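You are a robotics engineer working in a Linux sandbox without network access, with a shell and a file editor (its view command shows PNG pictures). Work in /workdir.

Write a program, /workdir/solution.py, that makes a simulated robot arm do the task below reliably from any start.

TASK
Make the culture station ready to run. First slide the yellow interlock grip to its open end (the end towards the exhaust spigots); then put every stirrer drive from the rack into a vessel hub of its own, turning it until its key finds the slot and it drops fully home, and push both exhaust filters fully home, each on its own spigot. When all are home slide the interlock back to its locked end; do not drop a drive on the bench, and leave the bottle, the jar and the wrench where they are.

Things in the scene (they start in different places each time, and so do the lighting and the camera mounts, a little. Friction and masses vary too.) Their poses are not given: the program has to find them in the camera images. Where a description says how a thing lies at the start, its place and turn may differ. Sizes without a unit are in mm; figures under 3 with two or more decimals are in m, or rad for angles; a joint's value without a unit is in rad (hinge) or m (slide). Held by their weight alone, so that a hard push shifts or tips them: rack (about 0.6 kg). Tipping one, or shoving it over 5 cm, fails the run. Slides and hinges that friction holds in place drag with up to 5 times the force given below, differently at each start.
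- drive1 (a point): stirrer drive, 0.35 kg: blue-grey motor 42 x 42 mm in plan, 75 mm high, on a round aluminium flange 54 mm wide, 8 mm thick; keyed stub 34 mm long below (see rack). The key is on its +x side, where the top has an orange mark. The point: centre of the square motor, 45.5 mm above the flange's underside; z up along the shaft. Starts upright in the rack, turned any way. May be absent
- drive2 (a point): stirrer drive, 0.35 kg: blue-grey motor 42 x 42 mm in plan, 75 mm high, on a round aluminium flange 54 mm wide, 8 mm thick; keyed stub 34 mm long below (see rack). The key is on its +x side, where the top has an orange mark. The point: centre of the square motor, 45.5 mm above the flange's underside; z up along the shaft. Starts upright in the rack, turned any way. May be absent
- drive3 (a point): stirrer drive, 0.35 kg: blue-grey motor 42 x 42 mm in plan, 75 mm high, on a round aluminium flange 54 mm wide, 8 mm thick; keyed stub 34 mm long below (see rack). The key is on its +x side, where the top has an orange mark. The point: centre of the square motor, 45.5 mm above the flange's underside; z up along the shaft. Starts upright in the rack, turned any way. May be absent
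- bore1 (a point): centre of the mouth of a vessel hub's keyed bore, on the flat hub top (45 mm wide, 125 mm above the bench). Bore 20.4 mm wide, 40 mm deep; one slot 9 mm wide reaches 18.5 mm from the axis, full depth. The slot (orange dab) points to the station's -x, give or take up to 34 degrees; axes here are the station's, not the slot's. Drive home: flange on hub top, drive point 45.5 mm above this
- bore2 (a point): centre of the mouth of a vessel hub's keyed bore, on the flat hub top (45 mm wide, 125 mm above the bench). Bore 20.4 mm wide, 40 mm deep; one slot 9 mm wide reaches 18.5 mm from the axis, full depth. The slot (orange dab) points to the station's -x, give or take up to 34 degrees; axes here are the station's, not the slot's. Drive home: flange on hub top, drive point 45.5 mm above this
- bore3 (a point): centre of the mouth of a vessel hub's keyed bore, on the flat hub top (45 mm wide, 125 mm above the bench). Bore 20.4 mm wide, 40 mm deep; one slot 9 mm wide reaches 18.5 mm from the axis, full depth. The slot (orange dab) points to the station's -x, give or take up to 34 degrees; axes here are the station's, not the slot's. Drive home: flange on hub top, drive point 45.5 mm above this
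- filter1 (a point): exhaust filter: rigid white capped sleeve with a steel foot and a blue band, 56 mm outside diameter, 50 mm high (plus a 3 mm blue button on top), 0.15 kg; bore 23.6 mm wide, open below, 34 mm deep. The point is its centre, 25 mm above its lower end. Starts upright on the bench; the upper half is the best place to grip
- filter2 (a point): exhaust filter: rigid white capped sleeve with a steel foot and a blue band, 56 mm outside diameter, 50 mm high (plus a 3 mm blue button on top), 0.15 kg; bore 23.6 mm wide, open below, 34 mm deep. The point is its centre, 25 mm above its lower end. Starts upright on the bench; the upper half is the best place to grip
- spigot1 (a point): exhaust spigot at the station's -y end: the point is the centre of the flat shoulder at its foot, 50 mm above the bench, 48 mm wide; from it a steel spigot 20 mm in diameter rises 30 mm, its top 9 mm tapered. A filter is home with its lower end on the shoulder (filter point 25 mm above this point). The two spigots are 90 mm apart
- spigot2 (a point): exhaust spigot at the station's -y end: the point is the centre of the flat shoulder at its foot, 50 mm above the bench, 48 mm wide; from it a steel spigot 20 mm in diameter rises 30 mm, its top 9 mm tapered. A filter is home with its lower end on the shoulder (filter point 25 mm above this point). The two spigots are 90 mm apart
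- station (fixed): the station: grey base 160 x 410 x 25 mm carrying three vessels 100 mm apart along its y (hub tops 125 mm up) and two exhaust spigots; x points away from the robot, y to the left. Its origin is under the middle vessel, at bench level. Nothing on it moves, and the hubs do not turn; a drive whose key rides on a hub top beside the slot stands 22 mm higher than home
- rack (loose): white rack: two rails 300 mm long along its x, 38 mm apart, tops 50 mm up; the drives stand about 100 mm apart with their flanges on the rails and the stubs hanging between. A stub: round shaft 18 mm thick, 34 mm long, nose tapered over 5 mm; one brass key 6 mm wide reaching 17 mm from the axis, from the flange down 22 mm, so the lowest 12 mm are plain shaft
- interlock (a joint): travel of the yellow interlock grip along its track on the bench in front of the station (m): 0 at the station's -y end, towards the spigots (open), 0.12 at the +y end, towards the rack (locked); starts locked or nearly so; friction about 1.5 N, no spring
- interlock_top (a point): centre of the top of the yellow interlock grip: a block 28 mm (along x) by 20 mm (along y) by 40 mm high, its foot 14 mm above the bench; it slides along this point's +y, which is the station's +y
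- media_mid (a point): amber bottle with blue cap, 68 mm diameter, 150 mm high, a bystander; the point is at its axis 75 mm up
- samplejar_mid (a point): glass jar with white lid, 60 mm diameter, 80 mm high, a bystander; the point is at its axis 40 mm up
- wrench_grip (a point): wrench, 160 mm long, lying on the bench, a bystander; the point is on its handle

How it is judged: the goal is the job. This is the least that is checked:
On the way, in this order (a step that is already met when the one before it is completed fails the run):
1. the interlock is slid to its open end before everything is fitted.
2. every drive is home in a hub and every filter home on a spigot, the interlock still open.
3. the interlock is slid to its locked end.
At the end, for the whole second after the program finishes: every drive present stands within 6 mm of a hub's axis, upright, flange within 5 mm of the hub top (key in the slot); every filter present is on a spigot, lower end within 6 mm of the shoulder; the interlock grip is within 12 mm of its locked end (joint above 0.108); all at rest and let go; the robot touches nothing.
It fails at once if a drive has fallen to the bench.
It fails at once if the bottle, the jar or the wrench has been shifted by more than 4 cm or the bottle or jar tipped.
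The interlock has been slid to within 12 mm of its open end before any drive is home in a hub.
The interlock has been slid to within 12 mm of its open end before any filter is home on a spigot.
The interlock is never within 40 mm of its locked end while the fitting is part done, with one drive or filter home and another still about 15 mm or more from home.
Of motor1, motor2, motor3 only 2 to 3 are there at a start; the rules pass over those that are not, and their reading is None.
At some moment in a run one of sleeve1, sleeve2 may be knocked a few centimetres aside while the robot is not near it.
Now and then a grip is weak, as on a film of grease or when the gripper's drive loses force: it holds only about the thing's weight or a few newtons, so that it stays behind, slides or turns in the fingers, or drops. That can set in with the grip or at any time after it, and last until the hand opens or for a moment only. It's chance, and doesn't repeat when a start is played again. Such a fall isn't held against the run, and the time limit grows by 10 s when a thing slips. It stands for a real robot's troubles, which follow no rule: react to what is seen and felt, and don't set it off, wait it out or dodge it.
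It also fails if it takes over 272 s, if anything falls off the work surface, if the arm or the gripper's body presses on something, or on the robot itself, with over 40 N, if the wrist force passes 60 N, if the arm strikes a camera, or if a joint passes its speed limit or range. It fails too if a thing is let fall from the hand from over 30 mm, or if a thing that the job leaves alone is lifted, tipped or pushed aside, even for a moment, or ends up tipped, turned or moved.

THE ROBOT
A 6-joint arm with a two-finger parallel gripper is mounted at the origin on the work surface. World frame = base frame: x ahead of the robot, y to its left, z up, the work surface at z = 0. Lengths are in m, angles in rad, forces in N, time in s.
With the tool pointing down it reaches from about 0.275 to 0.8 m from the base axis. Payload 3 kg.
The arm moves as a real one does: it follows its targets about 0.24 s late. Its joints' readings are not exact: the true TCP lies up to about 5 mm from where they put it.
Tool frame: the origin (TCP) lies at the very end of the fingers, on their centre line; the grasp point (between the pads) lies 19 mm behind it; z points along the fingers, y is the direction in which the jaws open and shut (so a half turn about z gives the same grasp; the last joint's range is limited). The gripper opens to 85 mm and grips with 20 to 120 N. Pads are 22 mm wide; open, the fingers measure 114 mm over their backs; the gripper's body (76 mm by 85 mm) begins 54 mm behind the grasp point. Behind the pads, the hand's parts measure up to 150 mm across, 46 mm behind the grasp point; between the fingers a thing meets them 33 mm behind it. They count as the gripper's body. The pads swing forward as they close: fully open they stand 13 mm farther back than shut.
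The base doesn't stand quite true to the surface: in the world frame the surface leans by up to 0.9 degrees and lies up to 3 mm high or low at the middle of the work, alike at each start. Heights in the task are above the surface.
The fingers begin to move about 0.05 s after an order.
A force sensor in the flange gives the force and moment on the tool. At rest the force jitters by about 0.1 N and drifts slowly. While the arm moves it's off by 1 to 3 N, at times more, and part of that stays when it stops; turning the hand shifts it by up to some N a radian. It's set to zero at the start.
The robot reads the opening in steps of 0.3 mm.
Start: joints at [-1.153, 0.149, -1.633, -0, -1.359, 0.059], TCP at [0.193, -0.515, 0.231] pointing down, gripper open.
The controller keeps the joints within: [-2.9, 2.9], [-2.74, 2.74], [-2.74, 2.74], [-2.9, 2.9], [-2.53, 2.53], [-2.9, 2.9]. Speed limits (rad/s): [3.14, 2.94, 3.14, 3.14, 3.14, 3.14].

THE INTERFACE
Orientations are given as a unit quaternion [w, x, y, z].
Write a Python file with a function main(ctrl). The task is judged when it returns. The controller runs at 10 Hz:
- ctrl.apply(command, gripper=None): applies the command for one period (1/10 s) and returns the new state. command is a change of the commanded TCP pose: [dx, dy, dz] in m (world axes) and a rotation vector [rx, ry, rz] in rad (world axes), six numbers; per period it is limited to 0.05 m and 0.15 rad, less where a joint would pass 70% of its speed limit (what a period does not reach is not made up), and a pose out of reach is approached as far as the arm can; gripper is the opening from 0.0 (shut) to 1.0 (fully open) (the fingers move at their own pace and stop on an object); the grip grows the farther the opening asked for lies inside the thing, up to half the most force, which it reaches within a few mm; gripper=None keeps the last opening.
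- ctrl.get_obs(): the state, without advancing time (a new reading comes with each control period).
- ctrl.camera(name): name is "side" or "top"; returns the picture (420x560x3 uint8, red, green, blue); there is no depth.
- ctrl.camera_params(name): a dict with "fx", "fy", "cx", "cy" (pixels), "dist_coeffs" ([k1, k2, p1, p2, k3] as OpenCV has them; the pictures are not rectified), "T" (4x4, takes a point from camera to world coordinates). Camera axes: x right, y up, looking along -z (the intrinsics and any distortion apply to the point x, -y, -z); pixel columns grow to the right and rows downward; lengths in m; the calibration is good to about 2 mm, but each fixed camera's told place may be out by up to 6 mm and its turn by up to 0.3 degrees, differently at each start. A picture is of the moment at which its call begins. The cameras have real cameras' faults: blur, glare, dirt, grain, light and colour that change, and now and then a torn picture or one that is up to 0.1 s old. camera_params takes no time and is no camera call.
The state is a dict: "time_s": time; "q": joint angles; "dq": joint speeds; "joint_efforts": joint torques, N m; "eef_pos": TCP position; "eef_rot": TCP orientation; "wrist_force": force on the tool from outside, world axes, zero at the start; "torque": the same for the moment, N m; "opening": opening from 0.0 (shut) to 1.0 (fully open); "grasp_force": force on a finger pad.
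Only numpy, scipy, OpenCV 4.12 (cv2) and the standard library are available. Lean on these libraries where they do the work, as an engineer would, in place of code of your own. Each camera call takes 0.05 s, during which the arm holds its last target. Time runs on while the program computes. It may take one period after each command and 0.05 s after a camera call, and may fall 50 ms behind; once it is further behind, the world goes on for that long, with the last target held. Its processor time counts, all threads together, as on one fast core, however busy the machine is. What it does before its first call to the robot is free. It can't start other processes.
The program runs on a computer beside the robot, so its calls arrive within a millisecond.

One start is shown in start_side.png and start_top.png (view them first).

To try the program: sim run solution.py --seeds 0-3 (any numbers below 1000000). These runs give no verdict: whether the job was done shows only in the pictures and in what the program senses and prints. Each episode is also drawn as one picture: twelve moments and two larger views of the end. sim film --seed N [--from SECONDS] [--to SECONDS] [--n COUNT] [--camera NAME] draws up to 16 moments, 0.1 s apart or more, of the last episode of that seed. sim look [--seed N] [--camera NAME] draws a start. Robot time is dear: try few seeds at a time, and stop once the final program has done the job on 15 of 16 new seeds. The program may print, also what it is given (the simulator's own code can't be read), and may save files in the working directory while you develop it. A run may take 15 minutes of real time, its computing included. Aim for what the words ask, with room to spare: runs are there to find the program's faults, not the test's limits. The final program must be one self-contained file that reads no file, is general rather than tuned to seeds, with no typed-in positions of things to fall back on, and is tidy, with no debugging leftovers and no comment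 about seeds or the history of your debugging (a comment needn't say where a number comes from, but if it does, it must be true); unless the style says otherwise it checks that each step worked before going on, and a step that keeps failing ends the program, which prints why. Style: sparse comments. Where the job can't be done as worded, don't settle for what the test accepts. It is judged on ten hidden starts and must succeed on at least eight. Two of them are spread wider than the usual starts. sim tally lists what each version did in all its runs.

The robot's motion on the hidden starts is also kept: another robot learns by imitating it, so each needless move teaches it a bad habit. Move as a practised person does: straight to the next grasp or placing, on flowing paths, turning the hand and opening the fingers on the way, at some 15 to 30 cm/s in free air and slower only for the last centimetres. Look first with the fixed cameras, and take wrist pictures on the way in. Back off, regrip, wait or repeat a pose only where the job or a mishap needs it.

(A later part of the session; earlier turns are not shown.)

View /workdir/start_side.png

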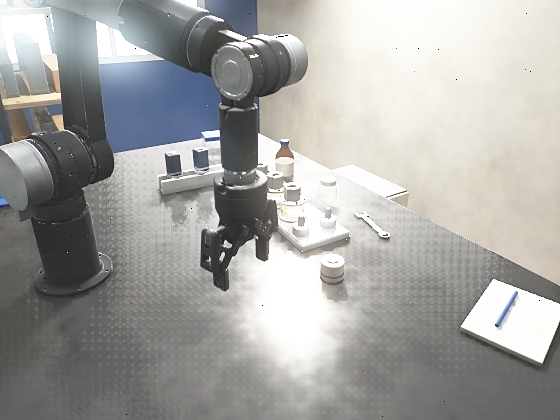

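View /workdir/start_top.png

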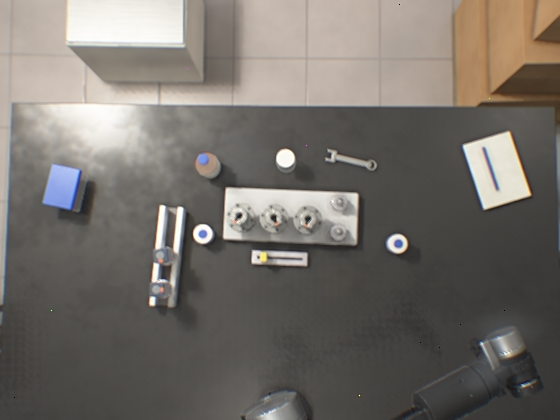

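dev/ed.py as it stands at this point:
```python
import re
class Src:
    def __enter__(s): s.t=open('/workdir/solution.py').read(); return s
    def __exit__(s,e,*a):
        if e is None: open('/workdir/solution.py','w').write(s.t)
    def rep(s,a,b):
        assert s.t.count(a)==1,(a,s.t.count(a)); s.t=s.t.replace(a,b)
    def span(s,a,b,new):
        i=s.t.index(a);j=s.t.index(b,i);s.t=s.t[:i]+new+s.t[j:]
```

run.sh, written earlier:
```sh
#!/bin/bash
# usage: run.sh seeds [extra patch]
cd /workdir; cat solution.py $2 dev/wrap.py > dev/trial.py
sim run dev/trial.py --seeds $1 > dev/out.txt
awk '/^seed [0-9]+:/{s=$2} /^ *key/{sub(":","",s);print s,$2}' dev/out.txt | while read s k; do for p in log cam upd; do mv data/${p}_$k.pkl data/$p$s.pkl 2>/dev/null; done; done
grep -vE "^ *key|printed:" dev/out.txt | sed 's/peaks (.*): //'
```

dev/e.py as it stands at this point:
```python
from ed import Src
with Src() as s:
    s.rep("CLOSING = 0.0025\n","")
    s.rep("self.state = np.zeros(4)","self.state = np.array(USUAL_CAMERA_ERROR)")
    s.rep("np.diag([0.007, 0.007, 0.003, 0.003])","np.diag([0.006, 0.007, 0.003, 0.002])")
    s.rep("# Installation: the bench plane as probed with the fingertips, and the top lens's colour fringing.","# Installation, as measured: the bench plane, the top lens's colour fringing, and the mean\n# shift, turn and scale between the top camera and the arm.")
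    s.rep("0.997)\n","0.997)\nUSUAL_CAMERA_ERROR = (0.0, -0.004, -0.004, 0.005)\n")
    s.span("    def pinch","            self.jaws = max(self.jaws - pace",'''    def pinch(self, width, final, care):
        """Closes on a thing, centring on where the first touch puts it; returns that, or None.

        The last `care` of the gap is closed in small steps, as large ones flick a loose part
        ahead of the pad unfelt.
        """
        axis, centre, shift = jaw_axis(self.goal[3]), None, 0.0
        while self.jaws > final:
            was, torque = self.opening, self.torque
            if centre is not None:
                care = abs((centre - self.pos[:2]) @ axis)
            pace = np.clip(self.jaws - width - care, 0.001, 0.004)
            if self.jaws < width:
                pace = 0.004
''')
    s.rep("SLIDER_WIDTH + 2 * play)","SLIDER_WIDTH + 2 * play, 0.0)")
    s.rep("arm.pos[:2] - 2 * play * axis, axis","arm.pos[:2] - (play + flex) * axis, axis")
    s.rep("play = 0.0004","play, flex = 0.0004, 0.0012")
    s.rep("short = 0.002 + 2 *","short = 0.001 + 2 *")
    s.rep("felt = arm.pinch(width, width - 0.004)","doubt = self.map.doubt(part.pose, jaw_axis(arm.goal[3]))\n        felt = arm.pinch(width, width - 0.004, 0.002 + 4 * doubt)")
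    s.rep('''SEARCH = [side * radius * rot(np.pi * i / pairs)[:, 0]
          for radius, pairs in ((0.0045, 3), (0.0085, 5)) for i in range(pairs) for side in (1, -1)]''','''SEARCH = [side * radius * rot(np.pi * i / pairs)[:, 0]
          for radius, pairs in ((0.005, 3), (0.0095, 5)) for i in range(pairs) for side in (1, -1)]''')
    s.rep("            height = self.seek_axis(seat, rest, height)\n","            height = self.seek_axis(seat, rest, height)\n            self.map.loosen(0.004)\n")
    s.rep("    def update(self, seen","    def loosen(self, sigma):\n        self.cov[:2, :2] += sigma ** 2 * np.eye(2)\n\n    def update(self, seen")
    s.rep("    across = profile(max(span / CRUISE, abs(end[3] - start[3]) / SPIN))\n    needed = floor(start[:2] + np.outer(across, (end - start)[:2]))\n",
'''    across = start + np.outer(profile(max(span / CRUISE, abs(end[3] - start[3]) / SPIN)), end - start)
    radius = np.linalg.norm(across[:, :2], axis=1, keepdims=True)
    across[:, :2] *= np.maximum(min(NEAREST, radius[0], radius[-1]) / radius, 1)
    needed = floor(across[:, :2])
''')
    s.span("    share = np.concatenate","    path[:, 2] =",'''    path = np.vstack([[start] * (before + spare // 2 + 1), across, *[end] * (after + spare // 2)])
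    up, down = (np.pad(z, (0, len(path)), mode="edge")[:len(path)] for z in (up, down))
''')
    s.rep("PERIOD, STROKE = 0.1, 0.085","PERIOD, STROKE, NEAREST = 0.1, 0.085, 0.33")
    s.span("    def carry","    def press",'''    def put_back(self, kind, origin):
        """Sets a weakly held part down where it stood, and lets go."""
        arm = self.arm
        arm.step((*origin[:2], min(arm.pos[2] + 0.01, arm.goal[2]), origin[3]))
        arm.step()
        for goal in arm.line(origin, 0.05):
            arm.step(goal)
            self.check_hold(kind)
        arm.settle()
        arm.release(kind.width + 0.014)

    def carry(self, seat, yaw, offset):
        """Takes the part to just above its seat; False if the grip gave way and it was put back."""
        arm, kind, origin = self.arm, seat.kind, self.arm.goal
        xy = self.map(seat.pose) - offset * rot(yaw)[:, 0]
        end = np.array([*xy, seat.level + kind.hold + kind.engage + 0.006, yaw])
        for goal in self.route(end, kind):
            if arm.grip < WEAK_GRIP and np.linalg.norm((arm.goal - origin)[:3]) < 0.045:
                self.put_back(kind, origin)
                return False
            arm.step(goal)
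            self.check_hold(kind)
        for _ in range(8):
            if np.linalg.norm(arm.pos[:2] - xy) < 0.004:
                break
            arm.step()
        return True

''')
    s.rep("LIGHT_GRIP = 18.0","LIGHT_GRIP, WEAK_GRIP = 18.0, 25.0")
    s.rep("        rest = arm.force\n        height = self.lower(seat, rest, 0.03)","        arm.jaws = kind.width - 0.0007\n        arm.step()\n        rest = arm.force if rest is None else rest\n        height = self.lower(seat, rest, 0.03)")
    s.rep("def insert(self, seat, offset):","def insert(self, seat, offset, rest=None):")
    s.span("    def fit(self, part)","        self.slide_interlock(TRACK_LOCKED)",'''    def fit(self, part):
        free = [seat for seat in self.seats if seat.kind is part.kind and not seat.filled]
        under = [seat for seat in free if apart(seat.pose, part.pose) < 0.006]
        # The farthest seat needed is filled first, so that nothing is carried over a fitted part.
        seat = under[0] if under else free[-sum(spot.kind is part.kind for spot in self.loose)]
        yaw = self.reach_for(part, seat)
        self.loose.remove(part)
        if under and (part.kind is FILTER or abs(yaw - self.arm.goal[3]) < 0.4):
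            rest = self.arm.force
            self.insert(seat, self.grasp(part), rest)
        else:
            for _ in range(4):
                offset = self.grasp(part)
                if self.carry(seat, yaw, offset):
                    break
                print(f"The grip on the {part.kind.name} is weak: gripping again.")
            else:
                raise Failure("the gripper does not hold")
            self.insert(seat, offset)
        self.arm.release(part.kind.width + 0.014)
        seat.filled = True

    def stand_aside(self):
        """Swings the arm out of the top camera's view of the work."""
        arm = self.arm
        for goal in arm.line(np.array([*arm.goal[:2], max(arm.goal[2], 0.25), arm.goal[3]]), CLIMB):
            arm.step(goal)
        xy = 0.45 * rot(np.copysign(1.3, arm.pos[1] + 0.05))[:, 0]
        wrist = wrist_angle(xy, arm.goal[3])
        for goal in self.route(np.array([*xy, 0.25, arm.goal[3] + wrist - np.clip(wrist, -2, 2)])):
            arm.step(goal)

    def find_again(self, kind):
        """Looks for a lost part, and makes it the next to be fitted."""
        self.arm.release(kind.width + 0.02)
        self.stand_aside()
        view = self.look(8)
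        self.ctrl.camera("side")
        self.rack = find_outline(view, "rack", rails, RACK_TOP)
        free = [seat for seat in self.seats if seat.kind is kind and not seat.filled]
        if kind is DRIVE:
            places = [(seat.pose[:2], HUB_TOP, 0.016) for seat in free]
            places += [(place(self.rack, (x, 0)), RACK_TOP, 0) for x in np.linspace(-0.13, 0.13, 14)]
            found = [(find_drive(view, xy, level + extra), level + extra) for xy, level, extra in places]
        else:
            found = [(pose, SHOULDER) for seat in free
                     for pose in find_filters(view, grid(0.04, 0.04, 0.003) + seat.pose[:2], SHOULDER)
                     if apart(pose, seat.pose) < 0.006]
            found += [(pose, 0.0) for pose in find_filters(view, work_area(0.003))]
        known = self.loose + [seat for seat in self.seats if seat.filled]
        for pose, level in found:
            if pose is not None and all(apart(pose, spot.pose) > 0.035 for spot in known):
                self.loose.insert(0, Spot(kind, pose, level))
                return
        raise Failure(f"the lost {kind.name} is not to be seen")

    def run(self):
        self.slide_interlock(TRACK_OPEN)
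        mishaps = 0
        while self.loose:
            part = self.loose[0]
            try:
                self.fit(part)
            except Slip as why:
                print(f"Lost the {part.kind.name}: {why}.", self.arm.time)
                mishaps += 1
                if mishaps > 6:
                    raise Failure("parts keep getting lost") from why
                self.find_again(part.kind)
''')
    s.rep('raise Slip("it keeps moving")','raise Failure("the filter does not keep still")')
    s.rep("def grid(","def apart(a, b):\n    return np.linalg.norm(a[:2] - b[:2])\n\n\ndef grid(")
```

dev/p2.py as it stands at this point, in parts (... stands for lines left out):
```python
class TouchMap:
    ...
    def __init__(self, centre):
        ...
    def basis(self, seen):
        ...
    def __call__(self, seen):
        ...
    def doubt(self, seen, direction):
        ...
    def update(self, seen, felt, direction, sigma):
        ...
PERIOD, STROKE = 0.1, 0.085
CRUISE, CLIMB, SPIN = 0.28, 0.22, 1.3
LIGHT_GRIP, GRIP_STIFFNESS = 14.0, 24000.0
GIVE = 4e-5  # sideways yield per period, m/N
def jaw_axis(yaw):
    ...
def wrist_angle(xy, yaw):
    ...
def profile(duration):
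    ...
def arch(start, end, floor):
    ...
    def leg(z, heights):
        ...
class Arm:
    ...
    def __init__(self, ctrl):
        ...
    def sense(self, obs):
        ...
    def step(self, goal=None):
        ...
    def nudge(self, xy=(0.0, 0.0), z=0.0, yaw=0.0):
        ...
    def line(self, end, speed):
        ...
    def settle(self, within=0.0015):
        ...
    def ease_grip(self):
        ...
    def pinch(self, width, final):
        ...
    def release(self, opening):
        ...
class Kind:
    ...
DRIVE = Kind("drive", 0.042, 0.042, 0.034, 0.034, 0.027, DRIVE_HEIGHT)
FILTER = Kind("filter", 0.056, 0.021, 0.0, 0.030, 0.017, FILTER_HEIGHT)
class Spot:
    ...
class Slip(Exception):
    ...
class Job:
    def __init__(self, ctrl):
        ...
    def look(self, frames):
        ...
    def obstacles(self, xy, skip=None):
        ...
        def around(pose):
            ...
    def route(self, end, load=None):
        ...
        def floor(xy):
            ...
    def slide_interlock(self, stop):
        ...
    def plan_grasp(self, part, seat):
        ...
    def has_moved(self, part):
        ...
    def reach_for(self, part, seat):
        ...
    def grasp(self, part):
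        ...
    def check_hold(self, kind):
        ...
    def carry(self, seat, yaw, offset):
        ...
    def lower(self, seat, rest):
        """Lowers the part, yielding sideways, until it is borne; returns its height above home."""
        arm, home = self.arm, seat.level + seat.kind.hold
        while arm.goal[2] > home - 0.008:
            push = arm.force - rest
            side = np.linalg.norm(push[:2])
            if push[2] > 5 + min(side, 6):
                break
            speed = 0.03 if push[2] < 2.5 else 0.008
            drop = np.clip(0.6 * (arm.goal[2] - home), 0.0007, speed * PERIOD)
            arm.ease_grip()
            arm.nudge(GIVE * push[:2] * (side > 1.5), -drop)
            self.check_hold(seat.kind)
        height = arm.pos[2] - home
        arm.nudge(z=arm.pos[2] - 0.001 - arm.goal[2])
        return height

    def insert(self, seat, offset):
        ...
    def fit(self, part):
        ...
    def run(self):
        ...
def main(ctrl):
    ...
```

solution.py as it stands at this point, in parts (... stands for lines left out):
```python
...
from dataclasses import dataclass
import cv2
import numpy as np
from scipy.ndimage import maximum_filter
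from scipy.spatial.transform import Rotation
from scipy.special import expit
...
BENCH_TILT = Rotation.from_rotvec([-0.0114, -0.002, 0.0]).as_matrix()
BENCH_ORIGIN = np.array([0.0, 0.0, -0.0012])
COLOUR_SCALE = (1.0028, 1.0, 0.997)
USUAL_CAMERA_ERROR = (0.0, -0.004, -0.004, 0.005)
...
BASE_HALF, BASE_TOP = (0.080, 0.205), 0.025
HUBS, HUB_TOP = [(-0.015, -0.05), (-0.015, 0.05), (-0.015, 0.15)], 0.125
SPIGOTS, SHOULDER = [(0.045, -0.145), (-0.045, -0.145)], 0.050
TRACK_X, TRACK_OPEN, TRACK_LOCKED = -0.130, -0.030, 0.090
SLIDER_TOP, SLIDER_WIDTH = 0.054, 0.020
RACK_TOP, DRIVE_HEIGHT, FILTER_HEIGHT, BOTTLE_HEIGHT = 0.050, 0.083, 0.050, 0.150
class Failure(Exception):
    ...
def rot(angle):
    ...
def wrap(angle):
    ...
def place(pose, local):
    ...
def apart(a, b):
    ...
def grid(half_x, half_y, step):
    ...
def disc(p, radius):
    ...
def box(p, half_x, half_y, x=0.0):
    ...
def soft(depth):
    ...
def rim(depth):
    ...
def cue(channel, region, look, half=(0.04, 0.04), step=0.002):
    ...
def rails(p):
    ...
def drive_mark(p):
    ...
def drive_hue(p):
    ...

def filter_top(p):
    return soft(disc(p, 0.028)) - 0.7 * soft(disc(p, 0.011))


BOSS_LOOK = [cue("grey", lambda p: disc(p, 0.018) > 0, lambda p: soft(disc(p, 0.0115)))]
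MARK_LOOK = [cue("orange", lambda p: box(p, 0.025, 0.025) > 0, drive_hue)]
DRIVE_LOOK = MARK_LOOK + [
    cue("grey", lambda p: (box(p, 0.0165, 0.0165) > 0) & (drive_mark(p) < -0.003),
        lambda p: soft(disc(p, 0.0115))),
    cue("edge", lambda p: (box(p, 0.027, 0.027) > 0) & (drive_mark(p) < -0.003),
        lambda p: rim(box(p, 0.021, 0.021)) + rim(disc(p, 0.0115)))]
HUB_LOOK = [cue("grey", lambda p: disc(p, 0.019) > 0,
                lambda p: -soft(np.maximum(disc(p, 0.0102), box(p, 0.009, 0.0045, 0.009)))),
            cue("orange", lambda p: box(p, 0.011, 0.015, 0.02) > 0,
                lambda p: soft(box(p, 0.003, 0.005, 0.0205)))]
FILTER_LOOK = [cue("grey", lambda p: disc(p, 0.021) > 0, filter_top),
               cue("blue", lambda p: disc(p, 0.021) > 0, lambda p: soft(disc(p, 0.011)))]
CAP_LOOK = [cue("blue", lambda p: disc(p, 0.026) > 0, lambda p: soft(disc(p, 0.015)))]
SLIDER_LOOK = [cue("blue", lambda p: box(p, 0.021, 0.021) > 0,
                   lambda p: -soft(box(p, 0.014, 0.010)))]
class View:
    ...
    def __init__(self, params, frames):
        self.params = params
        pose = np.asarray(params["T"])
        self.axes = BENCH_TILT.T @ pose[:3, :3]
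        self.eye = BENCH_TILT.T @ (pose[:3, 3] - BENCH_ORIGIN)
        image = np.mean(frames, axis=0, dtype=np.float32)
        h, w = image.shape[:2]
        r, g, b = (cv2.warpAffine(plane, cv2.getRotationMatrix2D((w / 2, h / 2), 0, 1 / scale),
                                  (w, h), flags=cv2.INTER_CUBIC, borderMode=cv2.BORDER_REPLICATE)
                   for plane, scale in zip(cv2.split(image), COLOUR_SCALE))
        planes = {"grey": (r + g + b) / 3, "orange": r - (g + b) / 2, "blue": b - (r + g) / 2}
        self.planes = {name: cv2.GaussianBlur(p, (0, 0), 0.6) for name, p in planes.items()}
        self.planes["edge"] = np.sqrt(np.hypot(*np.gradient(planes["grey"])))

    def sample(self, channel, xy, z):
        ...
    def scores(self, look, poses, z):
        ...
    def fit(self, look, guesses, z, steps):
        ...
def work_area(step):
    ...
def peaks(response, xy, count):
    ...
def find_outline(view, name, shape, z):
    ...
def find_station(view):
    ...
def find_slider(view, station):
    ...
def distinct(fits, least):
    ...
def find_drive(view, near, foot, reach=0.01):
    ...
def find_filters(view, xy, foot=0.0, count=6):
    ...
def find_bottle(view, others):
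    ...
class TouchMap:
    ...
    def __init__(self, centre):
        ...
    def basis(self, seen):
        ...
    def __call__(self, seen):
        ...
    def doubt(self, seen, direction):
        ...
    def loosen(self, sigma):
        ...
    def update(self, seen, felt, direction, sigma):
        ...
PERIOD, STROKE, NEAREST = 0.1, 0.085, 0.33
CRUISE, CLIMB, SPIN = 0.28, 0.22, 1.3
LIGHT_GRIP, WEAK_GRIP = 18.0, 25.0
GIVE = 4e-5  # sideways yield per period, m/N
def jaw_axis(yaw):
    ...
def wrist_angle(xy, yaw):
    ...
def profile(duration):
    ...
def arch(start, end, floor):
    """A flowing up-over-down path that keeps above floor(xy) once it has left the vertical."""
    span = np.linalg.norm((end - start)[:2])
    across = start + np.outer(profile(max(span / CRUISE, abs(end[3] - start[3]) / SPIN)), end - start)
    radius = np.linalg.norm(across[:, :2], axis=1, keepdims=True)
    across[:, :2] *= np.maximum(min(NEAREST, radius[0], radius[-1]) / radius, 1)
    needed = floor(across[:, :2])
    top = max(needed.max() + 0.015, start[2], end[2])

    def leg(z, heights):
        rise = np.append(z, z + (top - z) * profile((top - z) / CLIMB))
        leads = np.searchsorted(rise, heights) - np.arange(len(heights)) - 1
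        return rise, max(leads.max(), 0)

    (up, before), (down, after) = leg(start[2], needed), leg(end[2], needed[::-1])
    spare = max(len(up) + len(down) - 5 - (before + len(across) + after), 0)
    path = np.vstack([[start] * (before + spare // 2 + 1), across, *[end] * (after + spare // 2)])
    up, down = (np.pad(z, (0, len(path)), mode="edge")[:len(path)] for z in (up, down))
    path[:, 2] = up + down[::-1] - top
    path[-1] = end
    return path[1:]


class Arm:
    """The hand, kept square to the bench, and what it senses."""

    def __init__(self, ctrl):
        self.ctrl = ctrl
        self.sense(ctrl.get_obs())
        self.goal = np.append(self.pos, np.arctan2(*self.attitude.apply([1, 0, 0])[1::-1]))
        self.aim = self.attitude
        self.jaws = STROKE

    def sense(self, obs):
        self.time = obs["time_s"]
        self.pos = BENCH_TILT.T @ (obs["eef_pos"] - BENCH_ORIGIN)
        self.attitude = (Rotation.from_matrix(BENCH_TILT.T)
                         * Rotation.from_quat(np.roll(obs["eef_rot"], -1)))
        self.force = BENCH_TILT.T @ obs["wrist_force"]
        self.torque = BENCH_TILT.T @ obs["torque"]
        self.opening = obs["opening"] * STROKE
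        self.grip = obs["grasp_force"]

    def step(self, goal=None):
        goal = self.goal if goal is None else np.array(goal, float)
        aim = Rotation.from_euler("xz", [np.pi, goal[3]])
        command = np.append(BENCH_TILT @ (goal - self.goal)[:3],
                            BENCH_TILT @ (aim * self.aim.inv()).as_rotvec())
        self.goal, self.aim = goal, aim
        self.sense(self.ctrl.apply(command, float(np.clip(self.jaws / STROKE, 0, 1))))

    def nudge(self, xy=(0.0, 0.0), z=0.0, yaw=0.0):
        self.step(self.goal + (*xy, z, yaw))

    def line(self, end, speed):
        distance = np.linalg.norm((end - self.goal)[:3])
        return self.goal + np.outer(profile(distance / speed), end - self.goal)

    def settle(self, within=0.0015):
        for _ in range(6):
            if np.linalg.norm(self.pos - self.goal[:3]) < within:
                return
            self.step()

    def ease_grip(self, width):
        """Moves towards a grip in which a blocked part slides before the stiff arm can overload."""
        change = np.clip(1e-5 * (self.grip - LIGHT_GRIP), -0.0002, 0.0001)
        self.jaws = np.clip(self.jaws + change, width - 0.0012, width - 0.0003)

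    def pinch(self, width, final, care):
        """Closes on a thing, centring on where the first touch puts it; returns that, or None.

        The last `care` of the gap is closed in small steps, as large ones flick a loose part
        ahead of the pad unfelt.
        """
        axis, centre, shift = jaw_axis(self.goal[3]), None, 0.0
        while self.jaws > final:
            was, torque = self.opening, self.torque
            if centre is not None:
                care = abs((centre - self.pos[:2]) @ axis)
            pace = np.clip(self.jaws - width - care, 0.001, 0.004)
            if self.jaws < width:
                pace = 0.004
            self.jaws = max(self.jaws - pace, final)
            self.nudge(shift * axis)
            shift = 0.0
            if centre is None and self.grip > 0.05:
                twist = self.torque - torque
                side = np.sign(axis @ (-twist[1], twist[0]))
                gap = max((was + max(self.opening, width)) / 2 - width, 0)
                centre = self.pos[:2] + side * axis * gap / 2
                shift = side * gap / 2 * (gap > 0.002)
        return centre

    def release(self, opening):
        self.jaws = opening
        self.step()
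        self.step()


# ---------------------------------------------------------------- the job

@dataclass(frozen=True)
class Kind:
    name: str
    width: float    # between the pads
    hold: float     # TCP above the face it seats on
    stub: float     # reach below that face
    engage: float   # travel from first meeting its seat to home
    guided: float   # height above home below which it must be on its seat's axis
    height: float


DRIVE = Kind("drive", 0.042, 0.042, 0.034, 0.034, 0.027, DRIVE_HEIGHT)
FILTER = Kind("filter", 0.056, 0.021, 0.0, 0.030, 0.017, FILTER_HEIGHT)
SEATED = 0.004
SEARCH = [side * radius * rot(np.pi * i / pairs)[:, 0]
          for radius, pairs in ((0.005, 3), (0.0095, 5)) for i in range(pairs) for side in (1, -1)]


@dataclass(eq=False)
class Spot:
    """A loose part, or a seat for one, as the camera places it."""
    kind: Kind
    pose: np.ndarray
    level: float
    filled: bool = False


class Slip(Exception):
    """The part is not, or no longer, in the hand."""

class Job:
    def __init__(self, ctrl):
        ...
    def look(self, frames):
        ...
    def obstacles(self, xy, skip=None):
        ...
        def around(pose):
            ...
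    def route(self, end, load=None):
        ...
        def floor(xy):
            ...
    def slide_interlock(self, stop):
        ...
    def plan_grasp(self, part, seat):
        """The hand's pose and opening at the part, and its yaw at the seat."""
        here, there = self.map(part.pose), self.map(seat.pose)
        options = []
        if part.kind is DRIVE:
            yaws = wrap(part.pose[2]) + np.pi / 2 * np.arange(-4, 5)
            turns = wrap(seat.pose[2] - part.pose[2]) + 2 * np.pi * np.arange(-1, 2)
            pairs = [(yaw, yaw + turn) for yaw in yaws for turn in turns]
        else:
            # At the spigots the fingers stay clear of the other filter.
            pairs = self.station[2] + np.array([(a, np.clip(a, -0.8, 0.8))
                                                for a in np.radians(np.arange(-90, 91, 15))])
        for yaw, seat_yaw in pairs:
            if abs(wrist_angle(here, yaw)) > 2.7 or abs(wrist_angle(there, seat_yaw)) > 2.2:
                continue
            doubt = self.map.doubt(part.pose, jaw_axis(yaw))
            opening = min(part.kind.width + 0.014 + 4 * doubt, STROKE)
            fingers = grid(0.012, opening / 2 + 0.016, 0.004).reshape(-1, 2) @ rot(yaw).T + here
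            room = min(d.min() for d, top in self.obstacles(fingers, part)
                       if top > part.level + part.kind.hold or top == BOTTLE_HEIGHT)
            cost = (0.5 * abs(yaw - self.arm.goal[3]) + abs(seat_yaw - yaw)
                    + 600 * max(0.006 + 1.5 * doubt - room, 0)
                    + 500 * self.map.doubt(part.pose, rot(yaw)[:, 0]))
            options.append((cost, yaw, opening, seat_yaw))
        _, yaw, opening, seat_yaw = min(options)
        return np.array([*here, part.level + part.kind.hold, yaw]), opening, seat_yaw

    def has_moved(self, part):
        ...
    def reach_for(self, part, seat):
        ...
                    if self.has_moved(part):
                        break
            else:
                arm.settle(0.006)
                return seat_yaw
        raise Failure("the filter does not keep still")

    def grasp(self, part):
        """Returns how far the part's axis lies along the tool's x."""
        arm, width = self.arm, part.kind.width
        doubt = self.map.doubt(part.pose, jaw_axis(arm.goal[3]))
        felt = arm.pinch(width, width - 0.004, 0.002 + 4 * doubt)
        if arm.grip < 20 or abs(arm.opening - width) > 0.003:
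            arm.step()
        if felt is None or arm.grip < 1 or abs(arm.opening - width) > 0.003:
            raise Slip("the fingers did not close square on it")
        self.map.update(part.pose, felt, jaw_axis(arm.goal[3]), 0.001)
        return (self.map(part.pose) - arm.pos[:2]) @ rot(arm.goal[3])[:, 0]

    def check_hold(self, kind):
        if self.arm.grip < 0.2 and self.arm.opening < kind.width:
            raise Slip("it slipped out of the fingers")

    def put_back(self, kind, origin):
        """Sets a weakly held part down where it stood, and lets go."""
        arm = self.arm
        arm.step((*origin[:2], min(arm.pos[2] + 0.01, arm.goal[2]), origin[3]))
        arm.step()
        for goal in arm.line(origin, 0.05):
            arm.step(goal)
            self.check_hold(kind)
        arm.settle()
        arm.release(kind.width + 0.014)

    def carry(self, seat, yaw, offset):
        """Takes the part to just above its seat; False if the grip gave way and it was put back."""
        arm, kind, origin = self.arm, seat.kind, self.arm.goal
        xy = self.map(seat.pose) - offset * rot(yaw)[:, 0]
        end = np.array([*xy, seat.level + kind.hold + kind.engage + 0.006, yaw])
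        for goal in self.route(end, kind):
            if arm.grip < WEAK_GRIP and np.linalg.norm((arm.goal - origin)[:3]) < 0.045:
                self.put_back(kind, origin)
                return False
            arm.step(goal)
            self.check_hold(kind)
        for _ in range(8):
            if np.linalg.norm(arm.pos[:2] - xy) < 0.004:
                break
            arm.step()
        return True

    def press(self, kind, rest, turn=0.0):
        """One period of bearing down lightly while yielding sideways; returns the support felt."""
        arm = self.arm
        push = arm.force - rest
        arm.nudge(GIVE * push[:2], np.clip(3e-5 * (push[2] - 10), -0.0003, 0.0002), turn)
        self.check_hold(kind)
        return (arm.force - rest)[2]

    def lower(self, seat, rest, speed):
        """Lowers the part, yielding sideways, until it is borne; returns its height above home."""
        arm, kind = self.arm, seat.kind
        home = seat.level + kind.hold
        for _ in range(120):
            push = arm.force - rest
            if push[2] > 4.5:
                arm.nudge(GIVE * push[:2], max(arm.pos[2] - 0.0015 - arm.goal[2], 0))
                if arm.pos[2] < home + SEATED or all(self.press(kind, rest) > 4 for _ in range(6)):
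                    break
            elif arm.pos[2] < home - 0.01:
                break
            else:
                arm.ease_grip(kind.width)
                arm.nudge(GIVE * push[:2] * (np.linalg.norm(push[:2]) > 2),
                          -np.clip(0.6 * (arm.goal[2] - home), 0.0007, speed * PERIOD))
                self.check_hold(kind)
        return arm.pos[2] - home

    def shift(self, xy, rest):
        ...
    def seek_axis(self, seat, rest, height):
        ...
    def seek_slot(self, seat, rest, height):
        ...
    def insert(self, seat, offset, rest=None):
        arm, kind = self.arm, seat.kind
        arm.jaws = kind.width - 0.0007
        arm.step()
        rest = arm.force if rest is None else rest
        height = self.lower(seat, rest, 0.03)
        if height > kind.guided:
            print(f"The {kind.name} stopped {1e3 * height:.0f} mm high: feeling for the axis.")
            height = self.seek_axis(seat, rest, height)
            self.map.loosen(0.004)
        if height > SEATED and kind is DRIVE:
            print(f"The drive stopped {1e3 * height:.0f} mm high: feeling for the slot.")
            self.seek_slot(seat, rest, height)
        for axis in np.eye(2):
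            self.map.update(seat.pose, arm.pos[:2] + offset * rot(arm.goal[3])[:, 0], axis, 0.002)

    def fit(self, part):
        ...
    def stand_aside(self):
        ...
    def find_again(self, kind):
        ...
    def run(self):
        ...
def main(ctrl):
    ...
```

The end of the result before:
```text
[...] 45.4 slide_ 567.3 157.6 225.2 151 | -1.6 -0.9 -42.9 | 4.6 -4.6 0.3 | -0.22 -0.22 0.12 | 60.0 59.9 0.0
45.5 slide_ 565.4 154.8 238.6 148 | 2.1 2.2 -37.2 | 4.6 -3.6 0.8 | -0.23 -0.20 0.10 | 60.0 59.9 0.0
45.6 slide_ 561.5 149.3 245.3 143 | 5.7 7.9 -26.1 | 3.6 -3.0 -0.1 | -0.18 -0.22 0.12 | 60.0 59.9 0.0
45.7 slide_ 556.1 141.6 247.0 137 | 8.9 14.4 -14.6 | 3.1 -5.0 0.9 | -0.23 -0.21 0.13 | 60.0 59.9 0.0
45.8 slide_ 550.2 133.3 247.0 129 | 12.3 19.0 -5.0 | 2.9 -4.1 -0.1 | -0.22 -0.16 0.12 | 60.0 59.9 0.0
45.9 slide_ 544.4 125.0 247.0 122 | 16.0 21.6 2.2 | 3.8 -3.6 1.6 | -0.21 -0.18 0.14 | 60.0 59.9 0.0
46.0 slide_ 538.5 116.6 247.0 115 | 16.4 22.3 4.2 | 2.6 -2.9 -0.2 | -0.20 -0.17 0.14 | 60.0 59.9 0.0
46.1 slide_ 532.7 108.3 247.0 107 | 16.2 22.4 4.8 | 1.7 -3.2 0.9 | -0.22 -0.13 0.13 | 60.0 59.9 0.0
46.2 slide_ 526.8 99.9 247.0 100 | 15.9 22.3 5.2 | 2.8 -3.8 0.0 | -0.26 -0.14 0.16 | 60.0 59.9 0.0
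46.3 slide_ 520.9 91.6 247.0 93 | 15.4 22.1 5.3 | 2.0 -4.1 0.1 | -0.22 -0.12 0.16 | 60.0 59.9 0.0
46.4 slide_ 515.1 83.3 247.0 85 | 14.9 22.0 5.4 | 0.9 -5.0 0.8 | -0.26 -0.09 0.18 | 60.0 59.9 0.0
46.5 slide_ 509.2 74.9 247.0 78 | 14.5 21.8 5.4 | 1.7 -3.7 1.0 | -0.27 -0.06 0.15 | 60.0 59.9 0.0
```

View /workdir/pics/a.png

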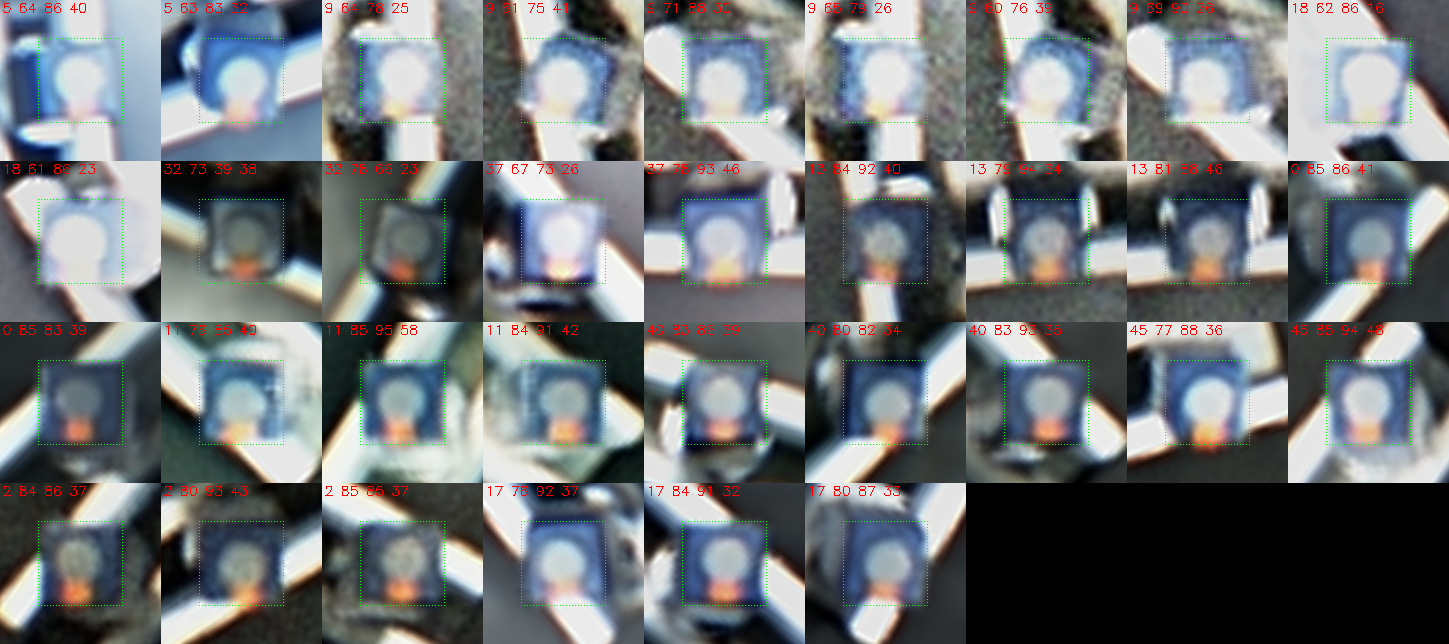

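```bash
cd /workdir; cat > dev/e.py <<'E'
from ed import Src
with Src() as s:
    s.span("def rim(","def cue(","")
    s.rep('''        self.planes["edge"] = np.sqrt(np.hypot(*np.gradient(planes["grey"])))\n''',"")
    s.span("DRIVE_LOOK = MARK","HUB_LOOK",'''DRIVE_LOOK = MARK_LOOK + [cue("grey", lambda p: (disc(p, 0.017) > 0) & (drive_mark(p) < -0.003),
                              lambda p: soft(disc(p, 0.0115)))]
''')
    s.rep("    spare = max(","    after += 2  # the arm settles later sideways than it does downwards\n    spare = max(")
    s.span("    def ease_grip","    def pinch",'''    def ease_grip(self, squash):
        """Moves towards a grip in which a blocked part slides before the stiff arm can overload."""
        if self.jaws > self.opening - 0.0015:
            self.jaws += np.clip(1e-5 * (self.grip - LIGHT_GRIP), -0.0002, 0.0002)
        elif self.grip > WEAK_GRIP:
            self.jaws = self.opening + squash

''')
    s.rep("        while self.jaws > final:\n","        while self.jaws > final and self.grip < 14:\n")
    s.rep("            if self.jaws < width:\n                pace = 0.004\n","")
    s.rep("    hold: float ","    squash: float   # how much wider it stands in a light grip than in a firm one\n    hold: float ")
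    s.rep('"drive", 0.042,','"drive", 0.042, 0.0002,');s.rep('"filter", 0.056,','"filter", 0.056, 0.0009,')
    s.span("    def grasp","    def press",'''    def grasp(self, part):
        """Grips lightly, square to the part; returns how far its axis lies along the tool's x."""
        arm, width, slack = self.arm, part.kind.width, self.arm.torque[2]
        start = arm.goal
        care = 0.002 + 4 * self.map.doubt(part.pose, jaw_axis(start[3]))
        felt = arm.pinch(width, width - 0.002, care)
        if part.kind is DRIVE and arm.opening > width + 0.002:
            # The pads' edges have caught a skewed motor: the extra gap tells the angle.
            skew = np.copysign((arm.opening - width) / 0.02, arm.torque[2] - slack)
            for turn in (skew, -skew):
                arm.release(width + 0.018)
                arm.follow(arm.line(start + (0, 0, 0, turn), 0.05))
                felt = arm.pinch(width, width - 0.002, care)
                if arm.opening < width + 0.003:
                    break
        if felt is None or arm.grip < 1 or abs(arm.opening - width) > 0.003:
            raise Slip("the fingers did not close square on it")
        self.map.update(part.pose, felt, jaw_axis(arm.goal[3]), 0.0015 if part.kind is DRIVE else 0.0008)
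        return (self.map(part.pose) - arm.pos[:2]) @ rot(arm.goal[3])[:, 0]

    def check_hold(self, kind):
        if self.arm.grip < 0.2 and self.arm.opening < kind.width - 0.001:
            raise Slip("it slipped out of the fingers")

    def put_back(self, kind, origin):
        """Sets a weakly held part down where it stood, and lets go."""
        arm = self.arm
        arm.step((*origin[:2], min(arm.pos[2] + 0.012, arm.goal[2]), origin[3]))
        for _ in range(3):
            arm.ease_grip(kind.squash)
            arm.step()
        self.lower(kind, origin[2], arm.force, 0.02)
        arm.release(kind.width + 0.016)
        arm.follow(arm.line(origin, 0.1))
        arm.settle()

    def carry(self, seat, yaw, offset):
        """Takes the part to just above its seat; False if the grip gave way and it was put back."""
        arm, kind, origin = self.arm, seat.kind, self.arm.goal
        xy = self.map(seat.pose) - offset * rot(yaw)[:, 0]
        end = np.array([*xy, seat.level + kind.hold + kind.engage + 0.006, yaw])
        path, grips, lowest = self.route(end, kind), [], 0.0
        for i, goal in enumerate(path):
            # Closing swings the pads down, so the firm grip waits until the lift has begun.
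            if i == 1:
                arm.jaws = kind.width - 0.004
            if i > 2:
                if arm.grip < WEAK_GRIP and apart(arm.goal, origin) < 0.015:
                    self.put_back(kind, origin)
                    return False
                grips.append(arm.grip)
                if np.ptp(grips) > 4:  # it may have slid, and hang lower
                    lowest = min(end[2] + 0.035, arm.goal[2] + 0.01)
            arm.step((*goal[:2], max(goal[2], lowest), goal[3]))
            self.check_hold(kind)
        for _ in range(8):
            if apart(arm.pos, xy) < 0.004:
                break
            arm.step()
        return True

''')
    s.rep("        return self.goal + np.outer(profile(distance / speed), end - self.goal)\n",'''        duration = max(distance / speed, abs(end[3] - self.goal[3]) / SPIN)
        return self.goal + np.outer(profile(duration), end - self.goal)

    def follow(self, path):
        for goal in path:
            self.step(goal)
''')
    s.rep("def lower(self, seat, rest, speed)","def lower(self, kind, home, rest, speed)")
    s.rep("        arm, kind = self.arm, seat.kind\n        home = seat.level + kind.hold\n","        arm = self.arm\n")
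    s.rep("arm.ease_grip(kind.width)\n                arm.nudge(","arm.ease_grip(kind.squash)\n                pace = PERIOD * (speed if arm.grip > 11 else 0.012)\n                arm.nudge(")
    s.rep("0.0007, speed * PERIOD)","0.0009, pace)")
    s.rep("home - 0.01:","home - 0.008:")
    s.t=s.t.replace("self.lower(seat, rest,","self.lower(seat.kind, seat.grip_height, rest,")
    s.rep("    filled: bool = False\n","    filled: bool = False\n\n    @property\n    def grip_height(self):\n        return self.level + self.kind.hold\n")
    s.rep("seat.level + kind.hold + kind.engage","seat.grip_height + kind.engage")
    s.t=s.t.replace("part.level + part.kind.hold","part.grip_height")
    s.rep("        arm.jaws = kind.width - 0.0007\n","        arm.ease_grip(kind.squash)\n")
    s.rep("        yaw = self.reach_for(part, seat)\n","        turn = self.reach_for(part, seat) - self.arm.goal[3]\n")
    s.rep("abs(yaw - self.arm.goal[3]) < 0.4","abs(turn) < 0.4")
    s.rep("self.carry(seat, yaw, offset):","self.carry(seat, self.arm.goal[3] + turn, offset):")
    s.rep("(0.0, -0.004, -0.004, 0.005)","(0.002, -0.004, -0.004, 0.005)")
    s.rep("play, flex = 0.0004, 0.0012","play, flex = 0.0004, 0.0005")
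E
python3 dev/e.py; python3 dev/t3.py >/dev/null
cat > dev/drop.py <<'E'

# dev only: imitate a lost grip in mid-carry
_ch=Job.check_hold;_N={'n':0,'c':0,'done':False}
_ca=Job.carry
def carry(s,seat,yaw,off):
    _N['n']+=1;_N['c']=0
    r=np.random.default_rng(int(abs(s.ctrl.camera_params('top')['T'][0][3])*1e8))
    _N['at']=(1+int(r.integers(2)),int(r.integers(11,19)))
    return _ca(s,seat,yaw,off)
def ch(s,kind):
    _N['c']+=1
    if not _N['done'] and (_N['n'],_N['c'])==_N['at']:
        _N['done']=True;s.arm.jaws=kind.width+.002
    elif _N['done'] is True and _N['c']==_N['at'][1]+2:
        _N['done']=2;s.arm.jaws=kind.width-.004
    _ch(s,kind)
Job.carry=carry;Job.check_hold=ch
E
cp dev/drop.py dev/dropd.py; cat >> dev/dropd.py <<'E'
_i=Job.__init__
def ini(s,c):
    _i(s,c);s.loose=s.loose[:1]+s.loose[2:]+s.loose[1:2];_N['n']=-1
Job.__init__=ini
E
dev/run.sh 12-15 dev/dropd.py; dev/run.sh 16-19 dev/drop.py
```

View /workdir/pics/a.png

```text
seed 12: ran (87.23 s, 1.18 s of it while the program computed)
  {'wrist_N': 28.95, 'joint_speed': 0.41}
    Lost the drive: it slipped out of the fingers. 32.7083
    Lost the drive: the fingers did not close square on it. 40.8333
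    Lost the drive: the fingers did not close square on it. 49.875
    Lost the drive: the fingers did not close square on it. 58.9167
    Lost the drive: the fingers did not close square on it. 67.9333
    Lost the drive: the fingers did not close square on it. 76.925
    Lost the drive: the fingers did not close square on it. 85.9333
    Stopped: parts keep getting lost.
    innov 5.8 -2.5 -0.8 -0.5 1.1 1.7 0.9 -0.3 -0.7 map [ 0.3 -6.7 -2.   4.9]
seed 13: ran (37.08 s, 0.38 s of it while the program computed)
  {'wrist_N': 22.41, 'joint_speed': 0.51}
    Lost the drive: it slipped out of the fingers. 32.3167
    Stopped: the lost drive is not to be seen.
    innov 1.8 2.0 -5.8 0.4 -0.2 1.5 0.1 -0.0 -2.0 map [-3.5 -7.3 -4.6  5.1]
seed 14: ran (88.8 s, 1.25 s of it while the program computed)
  {'wrist_N': 28.65, 'joint_speed': 0.32}
    Lost the drive: it slipped out of the fingers. 35.0
    Lost the drive: the fingers did not close square on it. 43.35
    Lost the drive: the fingers did not close square on it. 52.2
    Lost the drive: the fingers did not close square on it. 61.025
    Lost the drive: the fingers did not close square on it. 69.8667
    Lost the drive: the fingers did not close square on it. 78.6833
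    Lost the drive: the fingers did not close square on it. 87.5
    Stopped: parts keep getting lost.
    innov 3.8 0.3 1.1 0.5 -0.1 3.1 0.4 -0.4 1.1 map [ 4.5 -8.  -7.1  5.1]
seed 15: ran (87.72 s, 1.27 s of it while the program computed)
  {'wrist_N': 43.98, 'joint_speed': 0.51}
    Lost the drive: it slipped out of the fingers. 34.3
    Lost the drive: the fingers did not close square on it. 42.2
    Lost the drive: the fingers did not close square on it. 51.0083
    Lost the drive: the fingers did not close square on it. 59.9083
    Lost the drive: the fingers did not close square on it. 68.7583
    Lost the drive: the fingers did not close square on it. 77.575
    Lost the drive: the fingers did not close square on it. 86.4167
    Stopped: parts keep getting lost.
    innov 3.7 0.2 1.8 0.3 0.1 1.9 0.2 -0.3 -1.2 map [ 3.9 -7.8 -4.9  5.1]
seed 12 drawn, picture: /workdir/pics/film_71_12.png
seed 13 drawn, picture: /workdir/pics/film_71_13.png
seed 14 drawn, picture: /workdir/pics/film_71_14.png
seed 15 drawn, picture: /workdir/pics/film_71_15.png
4 run
seed 16: ran (73.73 s, 0.13 s of it while the program computed)
  {'wrist_N': 33.75, 'joint_speed': 0.5}
    Lost the filter: it slipped out of the fingers. 24.1333
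    The station is ready to run.
    innov -5.5 -2.4 3.1 0.3 0.4 -0.1 -0.1 0.1 -0.1 0.7 0.7 -0.4 -0.8 0.4 -0.1 -0.2 0.9 -0.3 -0.1 0.1 map [ 5.2  3.1 -3.9  5. ]
seed 17: ran (28.17 s, 0.12 s of it while the program computed)
  {'wrist_N': 23.68, 'joint_speed': 0.27}
    Lost the filter: it slipped out of the fingers. 22.6167
    Stopped: the lost filter is not to be seen.
    innov 5.8 2.2 7.5 0.2 -0.2 1.5 map [  9.9 -11.5  -5.4   5.5]
seed 18: ran (21.64 s, 0.14 s of it while the program computed)
  {'wrist_N': 36.1, 'joint_speed': 0.27}
    Lost the filter: it slipped out of the fingers. 15.7917
    Stopped: the lost filter is not to be seen.
    innov 3.6 0.6 -1.4 map [ 0.5 -7.7 -4.   5.1]
seed 19: ran (20.36 s, 0.16 s of it while the program computed)
  {'wrist_N': 17.87, 'joint_speed': 0.22}
    Lost the filter: it slipped out of the fingers. 14.7083
    Stopped: the lost filter is not to be seen.
    innov 5.8 -0.8 -4.9 map [-2.9 -8.3 -4.3  5. ]
seed 16 drawn, picture: /workdir/pics/film_75_16.png
seed 17 drawn, picture: /workdir/pics/film_75_17.png
seed 18 drawn, picture: /workdir/pics/film_75_18.png
seed 19 drawn, picture: /workdir/pics/film_75_19.png
4 run
```

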